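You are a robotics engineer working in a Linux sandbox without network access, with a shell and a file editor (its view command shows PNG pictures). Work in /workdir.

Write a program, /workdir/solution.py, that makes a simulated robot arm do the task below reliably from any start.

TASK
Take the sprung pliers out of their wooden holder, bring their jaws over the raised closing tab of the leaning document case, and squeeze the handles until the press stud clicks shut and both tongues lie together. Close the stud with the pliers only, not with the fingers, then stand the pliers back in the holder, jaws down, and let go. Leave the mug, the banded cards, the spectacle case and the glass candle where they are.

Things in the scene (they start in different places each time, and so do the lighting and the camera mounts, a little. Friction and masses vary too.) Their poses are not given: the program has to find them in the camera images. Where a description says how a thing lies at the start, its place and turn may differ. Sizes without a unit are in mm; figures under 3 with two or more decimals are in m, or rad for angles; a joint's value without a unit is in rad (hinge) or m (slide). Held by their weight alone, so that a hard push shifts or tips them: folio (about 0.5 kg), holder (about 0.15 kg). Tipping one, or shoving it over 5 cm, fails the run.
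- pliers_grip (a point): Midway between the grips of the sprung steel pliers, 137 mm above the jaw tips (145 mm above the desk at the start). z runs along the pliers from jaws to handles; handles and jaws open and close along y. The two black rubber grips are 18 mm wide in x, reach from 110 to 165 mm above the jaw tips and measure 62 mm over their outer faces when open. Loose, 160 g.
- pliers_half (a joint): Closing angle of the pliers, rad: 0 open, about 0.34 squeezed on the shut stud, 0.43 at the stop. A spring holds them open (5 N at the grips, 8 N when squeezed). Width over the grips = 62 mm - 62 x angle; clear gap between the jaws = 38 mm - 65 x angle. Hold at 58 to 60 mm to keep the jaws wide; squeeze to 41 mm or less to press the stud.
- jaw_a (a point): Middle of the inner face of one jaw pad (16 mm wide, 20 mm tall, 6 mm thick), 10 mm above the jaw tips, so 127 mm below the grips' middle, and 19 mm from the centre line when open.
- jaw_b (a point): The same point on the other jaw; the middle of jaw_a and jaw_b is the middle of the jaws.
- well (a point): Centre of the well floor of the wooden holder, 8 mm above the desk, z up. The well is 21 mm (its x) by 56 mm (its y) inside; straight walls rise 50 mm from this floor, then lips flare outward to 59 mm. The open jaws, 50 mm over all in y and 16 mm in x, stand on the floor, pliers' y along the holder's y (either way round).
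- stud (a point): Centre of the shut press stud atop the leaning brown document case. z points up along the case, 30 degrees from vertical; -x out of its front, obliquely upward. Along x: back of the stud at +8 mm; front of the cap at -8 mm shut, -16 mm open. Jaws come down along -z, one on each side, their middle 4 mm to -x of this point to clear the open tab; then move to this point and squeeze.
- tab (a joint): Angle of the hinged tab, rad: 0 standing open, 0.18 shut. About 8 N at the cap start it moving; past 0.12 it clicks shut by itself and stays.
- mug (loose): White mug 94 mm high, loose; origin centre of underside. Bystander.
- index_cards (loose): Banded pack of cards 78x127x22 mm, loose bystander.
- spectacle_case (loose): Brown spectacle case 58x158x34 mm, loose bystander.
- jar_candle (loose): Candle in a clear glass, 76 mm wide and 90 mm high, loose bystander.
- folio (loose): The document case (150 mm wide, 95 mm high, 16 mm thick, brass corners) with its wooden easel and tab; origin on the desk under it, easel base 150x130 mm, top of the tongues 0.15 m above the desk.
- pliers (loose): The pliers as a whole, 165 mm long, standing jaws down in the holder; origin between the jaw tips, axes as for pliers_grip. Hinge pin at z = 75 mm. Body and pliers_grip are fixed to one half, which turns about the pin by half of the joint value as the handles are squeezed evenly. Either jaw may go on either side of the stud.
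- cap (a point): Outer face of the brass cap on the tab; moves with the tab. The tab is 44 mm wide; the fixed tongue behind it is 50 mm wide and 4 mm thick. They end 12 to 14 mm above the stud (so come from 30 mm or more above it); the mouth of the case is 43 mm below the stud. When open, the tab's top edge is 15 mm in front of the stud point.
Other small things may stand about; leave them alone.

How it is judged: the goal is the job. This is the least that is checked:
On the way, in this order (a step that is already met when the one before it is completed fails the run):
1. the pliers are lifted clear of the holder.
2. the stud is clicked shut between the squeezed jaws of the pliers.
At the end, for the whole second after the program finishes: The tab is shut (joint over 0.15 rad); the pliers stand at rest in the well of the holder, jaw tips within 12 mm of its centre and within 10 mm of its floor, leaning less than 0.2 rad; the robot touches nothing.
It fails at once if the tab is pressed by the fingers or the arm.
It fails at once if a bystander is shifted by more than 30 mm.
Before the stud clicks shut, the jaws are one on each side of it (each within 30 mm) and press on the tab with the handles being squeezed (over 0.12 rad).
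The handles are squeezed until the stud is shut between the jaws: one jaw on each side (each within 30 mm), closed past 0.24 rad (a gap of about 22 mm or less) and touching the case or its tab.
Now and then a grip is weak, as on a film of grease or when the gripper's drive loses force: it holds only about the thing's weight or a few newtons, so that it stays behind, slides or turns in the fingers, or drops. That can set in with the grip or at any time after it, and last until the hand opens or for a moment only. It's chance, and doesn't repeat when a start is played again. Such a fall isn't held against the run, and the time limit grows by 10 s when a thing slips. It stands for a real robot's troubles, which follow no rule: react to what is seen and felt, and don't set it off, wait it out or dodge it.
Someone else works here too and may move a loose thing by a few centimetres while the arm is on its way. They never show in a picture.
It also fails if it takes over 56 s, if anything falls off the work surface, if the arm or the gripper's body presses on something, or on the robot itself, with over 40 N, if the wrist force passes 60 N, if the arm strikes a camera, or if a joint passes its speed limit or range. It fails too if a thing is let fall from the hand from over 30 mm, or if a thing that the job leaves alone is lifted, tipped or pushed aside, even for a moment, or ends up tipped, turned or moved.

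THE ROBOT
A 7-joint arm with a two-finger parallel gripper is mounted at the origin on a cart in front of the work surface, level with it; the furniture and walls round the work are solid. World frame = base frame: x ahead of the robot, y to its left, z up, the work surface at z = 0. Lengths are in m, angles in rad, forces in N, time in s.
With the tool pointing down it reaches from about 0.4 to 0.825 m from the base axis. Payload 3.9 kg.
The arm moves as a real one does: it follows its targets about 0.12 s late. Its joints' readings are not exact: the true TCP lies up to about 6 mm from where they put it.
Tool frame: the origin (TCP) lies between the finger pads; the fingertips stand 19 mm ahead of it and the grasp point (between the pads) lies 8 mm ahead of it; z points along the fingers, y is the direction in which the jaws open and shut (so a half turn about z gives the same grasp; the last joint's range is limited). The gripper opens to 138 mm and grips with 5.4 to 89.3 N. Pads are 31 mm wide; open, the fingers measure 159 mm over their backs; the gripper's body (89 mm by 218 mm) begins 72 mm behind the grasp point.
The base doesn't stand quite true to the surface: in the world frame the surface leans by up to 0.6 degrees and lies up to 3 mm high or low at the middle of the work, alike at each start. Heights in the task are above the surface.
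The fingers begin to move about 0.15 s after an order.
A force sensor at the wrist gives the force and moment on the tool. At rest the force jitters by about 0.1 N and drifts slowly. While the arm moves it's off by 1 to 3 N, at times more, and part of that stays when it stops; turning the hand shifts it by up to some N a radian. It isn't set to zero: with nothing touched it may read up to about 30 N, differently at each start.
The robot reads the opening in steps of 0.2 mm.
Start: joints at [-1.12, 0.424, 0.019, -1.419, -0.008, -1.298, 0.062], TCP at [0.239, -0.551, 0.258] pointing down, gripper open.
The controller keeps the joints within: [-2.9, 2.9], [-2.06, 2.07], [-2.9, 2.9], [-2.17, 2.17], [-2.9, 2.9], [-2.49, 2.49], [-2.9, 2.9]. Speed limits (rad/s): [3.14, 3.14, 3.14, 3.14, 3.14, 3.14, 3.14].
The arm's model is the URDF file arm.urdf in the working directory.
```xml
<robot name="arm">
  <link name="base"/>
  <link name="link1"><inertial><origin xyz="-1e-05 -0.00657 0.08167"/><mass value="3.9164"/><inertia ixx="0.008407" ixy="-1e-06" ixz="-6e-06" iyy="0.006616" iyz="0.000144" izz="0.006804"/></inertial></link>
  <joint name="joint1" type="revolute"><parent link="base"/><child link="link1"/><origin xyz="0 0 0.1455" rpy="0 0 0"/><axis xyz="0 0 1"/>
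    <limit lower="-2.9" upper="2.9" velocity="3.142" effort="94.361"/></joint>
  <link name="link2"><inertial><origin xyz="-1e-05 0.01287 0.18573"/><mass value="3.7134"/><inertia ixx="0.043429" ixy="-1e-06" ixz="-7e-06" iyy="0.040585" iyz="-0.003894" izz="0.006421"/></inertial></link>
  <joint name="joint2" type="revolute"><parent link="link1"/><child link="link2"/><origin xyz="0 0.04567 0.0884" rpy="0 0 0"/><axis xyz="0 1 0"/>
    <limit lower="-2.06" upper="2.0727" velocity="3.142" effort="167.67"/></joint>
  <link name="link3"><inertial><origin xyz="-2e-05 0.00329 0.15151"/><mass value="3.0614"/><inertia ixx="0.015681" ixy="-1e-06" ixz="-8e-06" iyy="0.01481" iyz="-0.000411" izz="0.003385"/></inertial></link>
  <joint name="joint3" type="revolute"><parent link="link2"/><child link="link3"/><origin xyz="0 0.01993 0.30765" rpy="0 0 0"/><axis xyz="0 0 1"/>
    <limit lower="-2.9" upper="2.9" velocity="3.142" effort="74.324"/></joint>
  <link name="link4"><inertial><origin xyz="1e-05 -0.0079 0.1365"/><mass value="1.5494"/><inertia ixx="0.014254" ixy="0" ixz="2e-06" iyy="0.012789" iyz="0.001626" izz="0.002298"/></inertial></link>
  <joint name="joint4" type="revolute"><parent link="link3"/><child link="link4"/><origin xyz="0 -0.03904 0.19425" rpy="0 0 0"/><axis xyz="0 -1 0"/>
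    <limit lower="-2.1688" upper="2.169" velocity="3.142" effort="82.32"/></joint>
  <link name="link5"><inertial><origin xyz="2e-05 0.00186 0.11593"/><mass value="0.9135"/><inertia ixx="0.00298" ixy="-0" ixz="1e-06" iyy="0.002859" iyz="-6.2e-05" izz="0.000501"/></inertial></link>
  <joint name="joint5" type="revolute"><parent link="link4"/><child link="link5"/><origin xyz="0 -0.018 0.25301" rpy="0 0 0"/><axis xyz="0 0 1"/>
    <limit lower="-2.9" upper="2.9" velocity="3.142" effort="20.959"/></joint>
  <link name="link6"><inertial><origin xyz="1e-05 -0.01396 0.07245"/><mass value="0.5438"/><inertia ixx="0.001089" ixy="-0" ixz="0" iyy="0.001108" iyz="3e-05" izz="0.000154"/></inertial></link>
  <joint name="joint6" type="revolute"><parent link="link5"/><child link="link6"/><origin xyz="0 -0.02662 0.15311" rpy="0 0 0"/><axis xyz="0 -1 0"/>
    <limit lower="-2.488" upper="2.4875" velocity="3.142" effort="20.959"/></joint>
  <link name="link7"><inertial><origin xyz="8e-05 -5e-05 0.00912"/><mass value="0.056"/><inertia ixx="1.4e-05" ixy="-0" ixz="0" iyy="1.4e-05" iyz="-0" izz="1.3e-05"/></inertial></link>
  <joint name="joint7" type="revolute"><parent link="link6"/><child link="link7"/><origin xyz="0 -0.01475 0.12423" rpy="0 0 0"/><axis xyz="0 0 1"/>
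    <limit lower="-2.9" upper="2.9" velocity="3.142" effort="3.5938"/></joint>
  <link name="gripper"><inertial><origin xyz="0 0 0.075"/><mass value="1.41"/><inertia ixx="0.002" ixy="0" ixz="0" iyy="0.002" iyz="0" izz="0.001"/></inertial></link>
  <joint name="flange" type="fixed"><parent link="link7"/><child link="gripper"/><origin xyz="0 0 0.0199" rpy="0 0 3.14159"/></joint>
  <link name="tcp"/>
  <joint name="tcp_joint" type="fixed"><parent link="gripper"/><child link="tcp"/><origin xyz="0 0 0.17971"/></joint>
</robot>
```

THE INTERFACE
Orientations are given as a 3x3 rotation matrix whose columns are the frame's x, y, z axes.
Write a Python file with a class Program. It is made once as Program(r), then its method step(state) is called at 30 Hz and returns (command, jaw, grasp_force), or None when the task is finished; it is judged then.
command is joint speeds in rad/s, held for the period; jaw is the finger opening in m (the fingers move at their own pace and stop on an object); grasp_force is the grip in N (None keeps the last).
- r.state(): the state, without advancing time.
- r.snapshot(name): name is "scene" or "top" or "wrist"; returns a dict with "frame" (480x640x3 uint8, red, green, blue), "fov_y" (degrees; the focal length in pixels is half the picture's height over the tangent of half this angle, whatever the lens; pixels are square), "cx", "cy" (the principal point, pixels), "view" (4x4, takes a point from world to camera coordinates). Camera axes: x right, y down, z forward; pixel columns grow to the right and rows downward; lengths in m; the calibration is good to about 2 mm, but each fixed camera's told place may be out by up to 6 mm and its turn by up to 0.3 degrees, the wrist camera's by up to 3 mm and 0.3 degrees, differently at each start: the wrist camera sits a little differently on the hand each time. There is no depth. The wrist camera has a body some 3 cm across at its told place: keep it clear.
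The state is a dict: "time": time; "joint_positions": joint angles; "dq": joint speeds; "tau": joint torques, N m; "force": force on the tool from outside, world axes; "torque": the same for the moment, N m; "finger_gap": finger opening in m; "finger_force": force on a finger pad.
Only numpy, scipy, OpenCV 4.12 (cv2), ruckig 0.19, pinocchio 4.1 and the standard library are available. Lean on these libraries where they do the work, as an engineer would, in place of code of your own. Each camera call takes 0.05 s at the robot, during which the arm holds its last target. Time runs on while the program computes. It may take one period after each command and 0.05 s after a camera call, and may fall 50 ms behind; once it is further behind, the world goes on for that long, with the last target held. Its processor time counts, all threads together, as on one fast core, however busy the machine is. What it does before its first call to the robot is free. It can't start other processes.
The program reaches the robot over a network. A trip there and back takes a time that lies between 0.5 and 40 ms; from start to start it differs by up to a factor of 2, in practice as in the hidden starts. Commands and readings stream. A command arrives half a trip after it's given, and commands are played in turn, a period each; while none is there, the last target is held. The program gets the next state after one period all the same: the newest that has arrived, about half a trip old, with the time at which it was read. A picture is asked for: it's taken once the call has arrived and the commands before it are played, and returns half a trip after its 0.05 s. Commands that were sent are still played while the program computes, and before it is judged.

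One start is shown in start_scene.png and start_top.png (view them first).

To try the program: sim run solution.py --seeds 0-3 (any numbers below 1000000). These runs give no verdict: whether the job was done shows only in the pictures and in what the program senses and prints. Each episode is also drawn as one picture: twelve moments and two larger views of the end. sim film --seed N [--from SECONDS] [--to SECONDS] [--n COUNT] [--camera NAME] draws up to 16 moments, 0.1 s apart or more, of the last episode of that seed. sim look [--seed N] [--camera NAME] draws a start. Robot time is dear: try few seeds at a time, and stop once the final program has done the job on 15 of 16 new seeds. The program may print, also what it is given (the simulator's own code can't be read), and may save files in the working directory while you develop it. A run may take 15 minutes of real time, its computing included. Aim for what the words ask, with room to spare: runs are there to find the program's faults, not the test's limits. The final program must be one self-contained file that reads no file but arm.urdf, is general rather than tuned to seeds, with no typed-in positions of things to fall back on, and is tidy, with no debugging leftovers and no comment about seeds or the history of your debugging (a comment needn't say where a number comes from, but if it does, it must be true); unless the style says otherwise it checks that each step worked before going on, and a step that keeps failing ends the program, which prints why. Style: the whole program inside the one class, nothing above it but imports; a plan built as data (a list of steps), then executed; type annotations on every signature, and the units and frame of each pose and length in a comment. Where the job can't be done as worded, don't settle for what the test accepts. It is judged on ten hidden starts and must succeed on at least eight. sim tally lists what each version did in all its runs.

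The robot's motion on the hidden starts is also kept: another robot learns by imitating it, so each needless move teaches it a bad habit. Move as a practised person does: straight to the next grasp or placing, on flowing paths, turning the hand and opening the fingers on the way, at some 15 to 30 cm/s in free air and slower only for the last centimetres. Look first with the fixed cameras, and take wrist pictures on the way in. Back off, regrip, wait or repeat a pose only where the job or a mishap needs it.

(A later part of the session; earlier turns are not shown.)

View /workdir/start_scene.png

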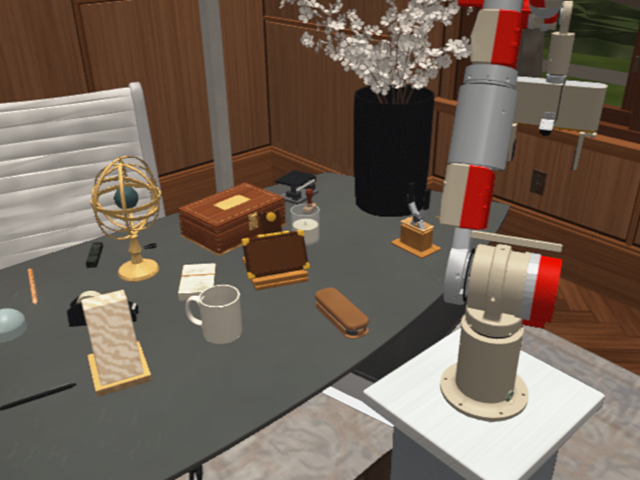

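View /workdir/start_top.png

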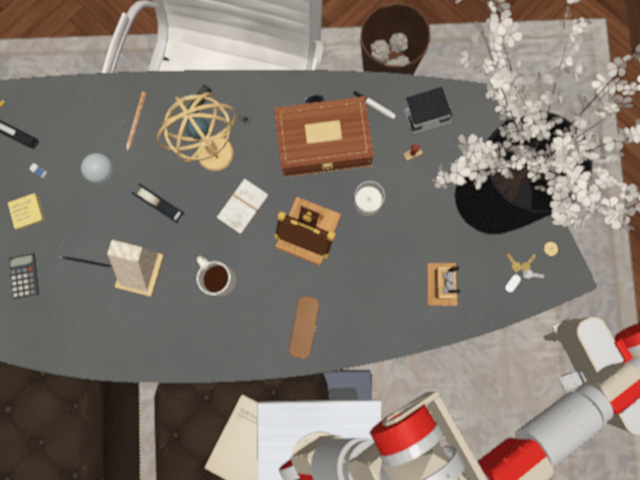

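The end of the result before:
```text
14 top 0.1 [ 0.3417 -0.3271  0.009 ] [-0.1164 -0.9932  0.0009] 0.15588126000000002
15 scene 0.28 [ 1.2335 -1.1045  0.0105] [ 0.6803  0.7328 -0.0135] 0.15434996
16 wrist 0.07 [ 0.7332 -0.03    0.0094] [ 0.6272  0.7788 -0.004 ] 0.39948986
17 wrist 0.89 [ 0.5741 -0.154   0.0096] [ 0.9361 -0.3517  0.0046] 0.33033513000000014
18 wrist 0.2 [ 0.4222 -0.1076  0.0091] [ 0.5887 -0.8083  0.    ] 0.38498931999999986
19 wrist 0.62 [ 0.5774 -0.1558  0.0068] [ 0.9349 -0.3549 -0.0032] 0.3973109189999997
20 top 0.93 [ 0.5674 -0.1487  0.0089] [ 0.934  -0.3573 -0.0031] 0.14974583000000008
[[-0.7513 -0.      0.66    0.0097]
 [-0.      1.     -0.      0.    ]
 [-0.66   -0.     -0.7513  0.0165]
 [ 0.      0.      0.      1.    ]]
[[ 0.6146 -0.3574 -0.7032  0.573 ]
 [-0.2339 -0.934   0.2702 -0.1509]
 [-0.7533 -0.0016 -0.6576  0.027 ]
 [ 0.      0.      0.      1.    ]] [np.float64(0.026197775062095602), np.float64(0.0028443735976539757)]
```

```bash
cd /workdir && cat -n solution.py | sed -n 1,420p
```

```bash
cd /workdir && cat -n solution.py | sed -n 420,900p
```

```bash
cd /workdir && ls dev data; cat dev/logged.py dev/rep.py dev/a.py dev/off.py; sim tally
```

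```text
     1	from collections import Counter, deque
     2	from collections.abc import Callable, Generator, Iterable
     3	from contextlib import suppress
     4	from itertools import product
     5	from typing import Any, NamedTuple
     6	
     7	import cv2
     8	import numpy as np
     9	import pinocchio as pin
    10	import ruckig
    11	
    12	
    13	class Program:
    14	    """Shuts the press stud of the document case with the pliers and puts the pliers back.
    15	
    16	    Things are found by fitting box models to the edges in the pictures. The hand moves in
    17	    overlapping straight strokes, so corners and corrections blend into one path. The plan is a
    18	    list of steps; a step that fails raises Mishap, and the plan is built anew from what is known.
    19	
    20	    Units: m, rad, N, s, unless a comment says otherwise. A pose is a 4x4 matrix. Frames:
    21	      world   the robot's base
    22	      tool    the TCP; z along the fingers, y the closing direction
    23	      pliers  midway between the grips; z from jaws to handles, y the closing direction
    24	      holder  on the desk under the middle of the well; z up, y along the well
    25	      case    on the desk under the middle of the easel; z up, -x out of its front
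    26	      stud    centre of the shut stud; z up along the case, -x out of its front
    27	    """
    28	
    29	    class Mishap(Exception):
    30	        """A step found that it did not work."""
    31	
    32	    class Body(NamedTuple):
    33	        """A thing made of rounded boxes."""
    34	        material: np.ndarray  # index into COLOURS
    35	        pose: np.ndarray  # each box in the thing's frame, m
    36	        half: np.ndarray  # half sizes along each box's axes, m
    37	        radius: np.ndarray  # rounding of the edges, m
    38	
    39	    class Shot(NamedTuple):
    40	        """A picture and its camera."""
    41	        image: np.ndarray  # colours mixed by MIX
    42	        focal: float  # pixels
    43	        centre: np.ndarray  # principal point, pixels
    44	        view: np.ndarray  # world to camera, m
    45	        tool: np.ndarray  # tool in the world, m (of use for wrist pictures only)
    46	
    47	    class Stroke(NamedTuple):
    48	        """A straight move of the tool."""
    49	        twist: np.ndarray  # shift (m) and rotation vector (rad), world axes
    50	        profile: ruckig.Trajectory  # share done over time
    51	        start: float  # s, on the motion clock
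    52	
    53	    class Step(NamedTuple):
    54	        name: str
    55	        action: Callable[[], Generator]
    56	
    57	    PERIOD = 1 / 30  # s
    58	    TRIES = 4  # failures of one step that end the program
    59	    START = (-1.12, 0.424, 0.019, -1.419, -0.008, -1.298, 0.062)  # joint targets at the start, rad
    60	    MOVING = [0, 1, 3, 4, 5, 6]  # joint 3 stays put, which keeps the elbow up
    61	    JOINT_SPEED = 2.0  # rad/s
    62	    STICTION = np.array([0, 0.005, 0, 0.005, 0, 0, 0])  # how far friction holds each joint back, rad
    63	    RAMP = 0.42  # s that a stroke takes to speed up or slow down
    64	    FAST, MEDIUM, GENTLE, SLOW = 0.28, 0.15, 0.11, 0.06  # tool speeds, m/s
    65	
    66	    OPEN, HOLD, SQUEEZE = 0.095, 0.059, 0.034  # finger openings, m
    67	    GRIP = 30.0  # N
    68	    GRASP_POINT = 0.008  # m along the tool's z
    69	    TIPS, JAWS, PIN = 0.137, 0.127, 0.062  # m along the pliers' -z
    70	    FLOOR = 0.008  # well floor, m along the holder's z
    71	    CARRY = 0.18  # height of the jaw tips over that floor at which they clear the case, m
    72	    VASE = (0.22, 0.32)  # width and height, m
    73	    BODY_ROW = 354  # the gripper's body hides the wrist picture below this row
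    74	
    75	    COLOURS = {"desk": (120, 120, 112), "wood": (210, 150, 85), "wall": (150, 98, 55),
    76	               "lip": (245, 205, 135), "leather": (92, 56, 36), "brass": (225, 182, 85),
    77	               "rubber": (62, 56, 52), "steel": (185, 178, 175), "pin": (95, 98, 102),
    78	               "finger": (150, 142, 120), "vase": (25, 25, 25)}  # red, green, blue
    79	    MIX = np.array([[0.23, 0.23, 0.23], [0.71, 0, -0.71], [0.41, -0.82, 0.41]], np.float32)  # plays shading down
    80	    PALETTE = np.array(list(COLOURS.values()), np.float32) @ MIX.T
    81	
    82	    # How far a thing may lie from a guess: x, y, z (m), then turns about them (rad), in its own frame.
    83	    ON_DESK = (0.03, 0.03, 0.004, 0.012, 0.012, 0.2)
    84	    IN_WELL = (0.01, 0.01, 0.002, 0.05, 0.08, 0.05)
    85	    LYING = (0.003, 0.03, 0.03, 0.2, 0.03, 0.02)
    86	    IN_HAND = (0.01, 0.001, 0.02, 0.03, 0.3, 0.01)
    87	    ON_MOUNT = (0.003, 0.003, 0.002, 0.001, 0.001, 0.001)
    88	    SEEN = 0.55  # share of a thing's outline that must lie on edges in the picture
    89	
    90	    def __init__(self, r: Any) -> None:
    91	        cv2.setNumThreads(1)
    92	        self.arm = pin.buildModelFromUrdf("arm.urdf")
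    93	        self.arm_data = self.arm.createData()
    94	        self.tcp = self.arm.getFrameId("tcp")
    95	        self.stud = self.pose((0.0212, 0, 0.1367), (0, np.pi / 6, 0))  # stud in the case frame, m
    96	        self.standing = self.pose((0, 0, self.FLOOR + self.TIPS))  # pliers in the holder frame, m
    97	        self.lying = self.pose((0, 0, 0.009), (0, -np.pi / 2, 0))  # pliers flat on the desk at the world origin, m
    98	        self.square_grip = self.pose((0, 0, self.GRASP_POINT), (np.pi, 0, 0))  # pliers in the tool frame, m
    99	        self.flips = (np.eye(4), self.pose(turn=(0, 0, np.pi)))  # half turns about z
   100	        self.hull = np.array([(*point, 1) for point in (  # of the gripper's body and the wrist camera, tool frame, m
   101	            *product((-0.04, 0, 0.04), np.linspace(-0.109, 0.109, 7), np.linspace(-0.064, -0.16, 5)),
   102	            *product((0.085,), (0, 0.04), (-0.14, -0.18)))])
   103	
   104	        self.robot = r
   105	        self.state = r.state()
   106	        self.forces = deque([self.state["force"]], maxlen=12)  # latest wrist forces, N, world axes
   107	        self.q = np.array(self.START)  # commanded joints, rad
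   108	        self.heading, self.settled = np.zeros(7), np.zeros(7)  # each joint's last direction, and a lagging copy
   109	        self.base = self.goal = self.forward(self.q)  # tool in the world before and after the strokes, m
   110	        self.strokes: list[Program.Stroke] = []
   111	        self.clock, self.rate = 0.0, 1.0  # motion clock, s, and how fast it runs
   112	        self.jaw = self.OPEN  # commanded finger opening, m
   113	
   114	        self.told_mount = np.eye(4)  # wrist camera in the tool frame as told, m
   115	        self.mount_error = np.eye(4)  # where the tool frame appears through that mount, m
   116	        self.holder = self.case = self.pliers = np.eye(4)  # in the world, m; set by survey
   117	        self.vase: np.ndarray | None = None  # in the world, m
   118	        self.overview: list[Program.Shot] = []  # the fixed cameras' pictures at the start
   119	        self.berth = 0.033  # kept from the vase, m
   120	        self.grip = self.held = self.square_grip  # pliers in the tool frame as grasped and as last seen, m
   121	        self.way_out: list[np.ndarray] = []  # pliers in the world, m: the path clear of what they are in
   122	        self.place = "unknown"  # of the pliers: unknown, holder, hand, desk or lost
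   123	        self.shut = self.regrip = False
   124	        self.task = self.execute()
   125	
   126	    def step(self, state: dict) -> tuple[np.ndarray, float, float] | None:
   127	        self.state = state
   128	        self.forces.append(state["force"])
   129	        try:
   130	            next(self.task)
   131	        except StopIteration:
   132	            return None
   133	        change = self.inverse(self.advance(), self.q, 3) - self.q
   134	        change /= max(1.0, np.abs(change).max() / (self.JOINT_SPEED * self.PERIOD))
   135	        self.q = self.q + change
   136	        return (change + self.unstick(change)) / self.PERIOD, self.jaw, self.GRIP
   137	
   138	    # ---------------------------------------------------------------- the plan
   139	
   140	    def make_plan(self) -> list[Step]:
   141	        """The steps that are left, given where the pliers are and whether the stud is shut."""
   142	        survey = self.Step("find the holder and the case", self.survey)
   143	        find = self.Step("find the pliers", self.find_pliers)
   144	        pick_up = self.Step("pick the pliers off the desk", self.pick_up)
   145	        grasp = self.Step("grasp the pliers", self.grasp)
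   146	        lift = self.Step("draw the pliers clear", self.lift)
   147	        close = [lift, self.Step("bring the jaws over the tab", self.straddle),
   148	                 self.Step("squeeze the stud shut", self.squeeze)]
   149	        put_back = [lift, self.Step("stand the pliers in the holder", self.stand), self.Step("let go", self.let_go)]
   150	        if self.place == "hand" and not (self.shut or self.regrip):
   151	            return close + put_back
   152	        if self.place == "lost":
   153	            return [find]
   154	        first = {"unknown": [survey], "holder": [], "hand": put_back, "desk": [pick_up] + put_back}[self.place]
   155	        return first if self.shut else first + [grasp] + close + put_back
   156	
   157	    def execute(self) -> Generator:
   158	        plan, failures = self.make_plan(), Counter()
   159	        while plan:
   160	            step = plan.pop(0)
   161	            try:
   162	                yield from step.action()
   163	            except self.Mishap as why:
   164	                failures[step.name] += 1
   165	                print(f"{self.state['time']:.1f} s: could not {step.name}: {why}")
   166	                yield from self.halt()
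   167	                if failures[step.name] >= self.TRIES:
   168	                    print(f"Giving up: '{step.name}' failed {self.TRIES} times.")
   169	                    return
   170	                plan = []
   171	            plan = plan or self.make_plan()
   172	        print(f"{self.state['time']:.1f} s: the stud is shut and the pliers stand in the holder.")
   173	
   174	    def survey(self) -> Generator:
   175	        """Finds the holder, the case and the tall vase, which the hand must keep off, from above."""
   176	        self.calibrate()
   177	        top = self.look("top")
   178	        loaded = self.join(self.holder_body(), self.moved(self.pliers_body(), self.standing))
   179	        middle = self.pose((0.6, 0, 0))  # of the arm's reach, m in the world
   180	        self.holder, holder_score = self.scan(top, loaded, middle, np.pi, self.ON_DESK)
   181	        self.case, case_score = self.scan(top, self.case_body(), middle, 2 * np.pi, self.ON_DESK)
   182	        if min(holder_score, case_score) < self.SEEN:
   183	            raise self.Mishap("they are not both in sight")
   184	        self.vase = self.find_vase(top)
   185	        self.overview = [top, self.look("scene")]
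   186	        self.pliers, self.place = self.holder @ self.standing, "holder"
   187	        yield
   188	
   189	    def grasp(self) -> Generator:
   190	        """Comes down on the grips and takes hold with the jaws still wide."""
   191	        self.jaw = self.OPEN
   192	        flip, grip = self.choose_grip()
   193	
   194	        def above(height: float) -> np.ndarray:  # tool in the world, height in m along the pliers' z
   195	            return self.pliers @ self.pose((0, 0, height)) @ flip @ np.linalg.inv(grip)
   196	
   197	        if self.goal[2, 3] < above(0.045)[2, 3]:
   198	            yield from self.rise(above(0.07)[2, 3] - self.goal[2, 3], lead=0.2)
   199	        yield from self.home_in(above, self.see_standing, 0.08, 0.04, 0.012)
   200	        yield from self.travel(above(0), self.GENTLE, lead=0.15, limit=10.0)
   201	        yield from self.take_hold(grip)
   202	        self.way_out, self.regrip = self.out_of_well(self.pliers @ flip), False
   203	
   204	    def lift(self) -> Generator:
   205	        """Takes the pliers out the way they went in; the next stroke blends in once they are clear."""
   206	        ahead = [pose for pose in self.way_out if pose[2, 3] > (self.goal @ self.held)[2, 3] + 0.002]
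   207	        for pose in ahead[:-1]:
   208	            yield from self.travel(pose @ np.linalg.inv(self.held), self.GENTLE, lead=0.35)
   209	        for pose in ahead[-1:]:
   210	            yield from self.travel(pose @ np.linalg.inv(self.held), self.FAST, lead=self.RAMP)
   211	        self.way_out = []
   212	
   213	    def straddle(self) -> Generator:
   214	        """Carries the pliers to the case and lowers one jaw on each side of the open tab."""
   215	        aim = self.choose_aim(self.q, self.held)[1]
   216	
   217	        def over(height: float) -> np.ndarray:  # tool in the world, jaws height m above the stud
   218	            return self.over_stud(aim, height) @ np.linalg.inv(self.held)
   219	
   220	        def see(shot: Program.Shot) -> Generator:
   221	            self.case = yield from self.see_on_desk(shot, self.case_body(), self.case, "case")
   222	            self.way_out = [self.over_stud(aim, 0.035, 0), self.over_stud(aim, 0.07, 0)]
   223	            yield from self.see_held(shot, self.moved(self.case_body(), self.case))
   224	            slip = self.twist(self.grip, self.held)
   225	            self.regrip = np.linalg.norm(slip[:3]) > 0.012 or np.linalg.norm(slip[3:]) > 0.25
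   226	            if self.regrip:
   227	                raise self.Mishap("the pliers have slipped in the fingers")
   228	
   229	        yield from self.home_in(over, see, 0.07, 0.034, 0.005)
   230	        yield from self.wait(0.8, until=self.on_target)
   231	        yield from self.travel(over(0), self.SLOW, lead=0.1, limit=5.0)
   232	        self.launch(self.over_stud(aim, 0, 0) @ np.linalg.inv(self.held), self.SLOW)
   233	
   234	    def squeeze(self) -> Generator:
   235	        """Squeezes until the jaws stop on the shut stud, then opens them again."""
   236	        yield from self.close_to(self.SQUEEZE, 0.4)
   237	        yield from self.wait(0.8, until=lambda: self.state["finger_force"] > 0.9 * self.GRIP
   238	                             and self.state["finger_gap"] < 0.046)
   239	        gap, force = self.state["finger_gap"], self.state["finger_force"]
   240	        self.jaw = self.HOLD
   241	        yield from self.wait(0.6, until=lambda: self.state["finger_gap"] > gap + 0.003)
   242	        self.shut = 0.037 < gap < 0.046 and force > 0.7 * self.GRIP
   243	        if not self.shut:
   244	            self.regrip = True
   245	            raise self.Mishap(f"the fingers stopped at {gap * 1000:.0f} mm with {force:.0f} N")
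   246	
   247	    def stand(self) -> Generator:
   248	        """Carries the pliers to the holder and lowers them to the floor of the well."""
   249	        def over(height: float, flip: np.ndarray) -> np.ndarray:  # tool in the world, tips height m above the floor
   250	            return self.holder @ self.pose((0, 0, height)) @ self.standing @ flip @ np.linalg.inv(self.held)
   251	
   252	        def see(shot: Program.Shot) -> Generator:
   253	            self.holder = yield from self.see_on_desk(shot, self.holder_body(), self.holder, "holder")
   254	            self.pliers = self.holder @ self.standing @ flip
   255	            self.way_out = self.out_of_well(self.pliers)
   256	            yield from self.see_held(shot, self.moved(self.holder_body(), self.holder))
   257	
   258	        flip = min(self.flips, key=lambda f: self.effort(self.q, [over(self.CARRY, f), over(0, f)])[0])
   259	        yield from self.home_in(lambda height: over(height, flip), see, self.CARRY, 0.072, 0.005)
   260	        yield from self.travel(over(0.025, flip), self.GENTLE, lead=self.RAMP, limit=6.0)
   261	        yield from self.travel(over(0.0015, flip), self.SLOW)
   262	
   263	    def let_go(self) -> Generator:
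   264	        """Opens the hand, lifts it off the grips and checks that the pliers stand in the well."""
   265	        self.jaw, self.place, self.way_out = self.OPEN, "holder", []
   266	        yield from self.wait(0.6, until=lambda: self.state["finger_gap"] > 0.07)
   267	        yield from self.rise(0.06)
   268	        yield from self.see_standing(self.look("wrist"))
   269	
   270	    def find_pliers(self) -> Generator:
   271	        """After a loss, looks for the pliers in the holder and on the desk."""
   272	        self.jaw, self.way_out = self.OPEN, []
   273	        if self.distance(self.pose((*self.goal[:2, 3], 0)), self.holder) < 0.08:
   274	            yield from self.rise(max(0.0, 0.22 - self.goal[2, 3]))
   275	            yield from self.wait(0.3)
   276	            with suppress(self.Mishap):
   277	                yield from self.see_standing(self.look("wrist"))
   278	                self.place = "holder"
   279	                return
   280	        yield from self.rise(max(0.0, 0.3 - self.goal[2, 3]))
   281	        yield from self.wait(0.6)
   282	        for camera in ("wrist", "top", "scene"):
   283	            shot = self.look(camera)
   284	            self.pliers, score = self.scan(shot, self.pliers_body(), self.pose((*self.goal[:2, 3], 0)) @ self.lying,
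   285	                                           2 * np.pi, self.LYING)
   286	            if score > 0.45:
   287	                self.place = "desk"
   288	                return
   289	        raise self.Mishap("they are neither in the holder nor flat on the desk")
   290	
   291	    def pick_up(self) -> Generator:
   292	        """Takes the lying pliers by the grips with a slanted hand, so that they can be stood in the holder."""
   293	        grip = self.choose_slant()
   294	
   295	        def above(height: float) -> np.ndarray:  # tool in the world, height in m over the grasp
   296	            return self.pose((0, 0, height)) @ self.pliers @ np.linalg.inv(grip)
   297	
   298	        def see(shot: Program.Shot) -> Generator:
   299	            near = self.yawed(self.pliers, np.arange(-2, 3) * 0.1)
   300	            guesses = [self.pliers] + self.match(shot, self.pliers_body(), near, 0.05, 2)
   301	            pliers, score = yield from self.best_fit(shot, self.pliers_body(), guesses, self.LYING, self.hand_body(shot))
   302	            if score < 0.4:
   303	                self.place = "lost"
   304	                raise self.Mishap("they are not where they lay")
   305	            self.pliers = pliers
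   306	
   307	        self.jaw = 0.085
   308	        yield from self.rise(max(0.0, 0.2 - self.goal[2, 3]), lead=0.2)
   309	        yield from self.home_in(above, see, 0.2, 0.04, 0.005)
   310	        yield from self.travel(above(0), self.SLOW, limit=12.0)
   311	        yield from self.take_hold(grip)
   312	        self.way_out, self.regrip = [self.pose((0, 0, height)) @ self.pliers for height in (0.04, 0.22)], True
   313	
   314	    def take_hold(self, grip: np.ndarray) -> Generator:
   315	        """Closes the fingers on the grips; grip is the pliers in the tool frame, m."""
   316	        yield from self.close_to(self.HOLD, 0.2)
   317	        yield from self.wait(0.5, until=lambda: self.state["finger_gap"] < self.HOLD + 0.0015)
   318	        if self.state["finger_force"] < 1.5:
   319	            raise self.Mishap("nothing is between the fingers")
   320	        self.held = self.grip = grip
   321	        self.place = "hand"
   322	
   323	    def home_in(self, tool_at: Callable[[float], np.ndarray], see: Callable[[Shot], Generator],
   324	                high: float, low: float, tolerance: float) -> Generator:
   325	        """Flies to a height over a target and sinks to a lower one, looking until a look moves it under tolerance.
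   326	
   327	        tool_at gives the tool in the world at a height, see updates the target from a picture; all in m.
   328	        """
   329	        yield from self.travel(tool_at(high), self.FAST, lead=0.35)
   330	        yield from see(self.look("wrist"))
   331	        if self.distance(self.goal, tool_at(high)) > 0.02:
   332	            yield from self.travel(tool_at(high), self.FAST, lead=0.2)
   333	        for _ in range(self.TRIES):
   334	            yield from self.travel(tool_at(low), min(self.FAST, 0.06 + 1.6 * (high - low)), lead=0.3, limit=10.0)
   335	            yield from see(self.look("wrist"))
   336	            if self.distance(self.goal, tool_at(low)) < tolerance:
   337	                self.launch(tool_at(low), self.GENTLE)
   338	                return
   339	        raise self.Mishap("the target does not hold still")
   340	
   341	    # ---------------------------------------------------------------- choosing poses
   342	
   343	    def choose_grip(self) -> tuple[np.ndarray, np.ndarray]:
   344	        """The flip of the standing pliers, and their pose in the tool frame (m), that suit the whole job best."""
   345	        options = []
   346	        for tilt, flip in product((0.0, 0.2, -0.2), self.flips):
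   347	            grip = self.square_grip @ self.pose(turn=(0, tilt, 0))
   348	            path = [self.pliers @ self.pose((0, 0, height)) @ flip @ np.linalg.inv(grip)
   349	                    for height in (0.08, 0, self.CARRY)]
   350	            cost, q = self.effort(self.q, path)
   351	            options.append((cost + 10 * abs(tilt) + self.choose_aim(q, grip)[0], flip, grip))
   352	        return min(options, key=lambda option: option[0])[1:]
   353	
   354	    def choose_slant(self) -> np.ndarray:
   355	        """The lying pliers in the tool frame (m) for a hand that has room here and can reach the holder with them."""
   356	        options = []
   357	        for slant in np.linspace(0.35, 0.95, 7):
   358	            sunk = 0.011 * np.cos(slant) + 0.0155 * np.sin(slant) - 0.006  # leaves the fingertips 3 mm over the desk
   359	            grip = self.square_grip @ self.pose(turn=(0, np.pi / 2 - slant, 0)) @ self.flips[1] @ self.pose((-sunk, 0, 0))
   360	            path = [self.pose((0, 0, height)) @ self.pliers @ np.linalg.inv(grip) for height in (0.2, 0.1, 0)]
   361	            cost, q = self.effort(self.q, path)
   362	            cost += min(self.effort(q, [self.holder @ self.pose((0, 0, height)) @ self.standing @ flip @ np.linalg.inv(grip)
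   363	                                        for height in (self.CARRY, 0)])[0] for flip in self.flips)
   364	            options.append((cost + 5 * abs(slant - 0.75) + 10 * self.cluttered(path[-1]), grip))
   365	        cost, grip = min(options, key=lambda option: option[0])
   366	        if cost > 25:
   367	            raise self.Mishap("the hand has no room or reach for it")
   368	        return grip
   369	
   370	    def choose_aim(self, q: np.ndarray, held: np.ndarray) -> tuple[float, np.ndarray]:
   371	        """The effort of going to the stud from joints q, and the pliers in the stud frame there (m).
   372	
   373	        held is the pliers in the tool frame, m. Either jaw may go in front. The pliers leave the stud's z,
   374	        toward the upright or to one side, only as far as the arm's reach and the vase demand.
   375	        """
   376	        best = (np.inf, np.eye(4))
   377	        for upright, side in sorted(product((0, 0.07, 0.14, 0.2), (0, 0.15, -0.15, 0.3, -0.3)),
   378	                                    key=lambda lean: lean[0] + abs(lean[1])):
   379	            price = 5 * (upright + abs(side))
   380	            for turn in (np.pi / 2, -np.pi / 2):
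   381	                aim = self.pose(turn=(side, -upright, 0)) @ self.pose((0, 0, self.JAWS), (0, 0, turn))
   382	                path = [self.over_stud(aim, height) @ np.linalg.inv(held) for height in (0.07, 0.035, 0)]
   383	                if price + self.crowding(path) < best[0] - self.least_turn(q, path[0]):
   384	                    best = min(best, (price + self.effort(q, path)[0], aim), key=lambda option: option[0])
   385	        return best
   386	
   387	    def over_stud(self, aim: np.ndarray, height: float, front: float = 0.004) -> np.ndarray:
   388	        """The pliers in the world (m), front m along the stud's -x from their aim and raised by height m.
   389	
   390	        They rise along their own length until the jaws are off the tongues, then straight up.
   391	        """
   392	        along = min(height, 0.035)
   393	        return (self.pose((0, 0, height - along)) @ self.case @ self.stud @ self.pose((-front, 0, 0))
   394	                @ aim @ self.pose((0, 0, along)))
   395	
   396	    def out_of_well(self, pliers: np.ndarray) -> list[np.ndarray]:
   397	        """World poses (m) that lead pliers standing at a world pose up past the lips and on to carrying height."""
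   398	        return [self.pose(self.holder[:3, 2] * height) @ pliers for height in (0.05, self.CARRY)]
   399	
   400	    def effort(self, q: np.ndarray, path: list[np.ndarray]) -> tuple[float, np.ndarray]:
   401	        """The cost of strokes from joints q through tool poses in the world (m), and the joints at their end.
   402	
   403	        It is the joint travel (rad) of the first stroke, plus fines for being out of reach or near the vase.
   404	        """
   405	        start = self.forward(q)
   406	        twist = self.twist(start, path[0])
   407	        lead_in = [self.displaced(start, twist * share) for share in (0.25, 0.5, 0.75)]
   408	        cost, end = self.crowding(lead_in[1:] + path), q
   409	        for tool in lead_in:
   410	            end = self.inverse(tool, end, 2)
   411	        for tool in path:
   412	            end = self.inverse(tool, end, 4)
   413	            cost += 1000 * np.abs(self.twist(self.forward(end), tool)).max()
   414	            cost += 30 * (max(0.0, end[3] + 0.5) + max(0.0, abs(end[6]) - 2.6))  # straight elbow, wound-up wrist
   415	            cost += np.linalg.norm(end - q) * (tool is path[0])
   416	        return float(cost), end
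   417	
   418	    def least_turn(self, q: np.ndarray, tool: np.ndarray) -> float:
   419	        """A lower bound on the joint travel (rad) from joints q to a tool pose in the world."""
   420	        return 0.5 * float(np.linalg.norm(self.twist(self.forward(q), tool)[3:]))
```

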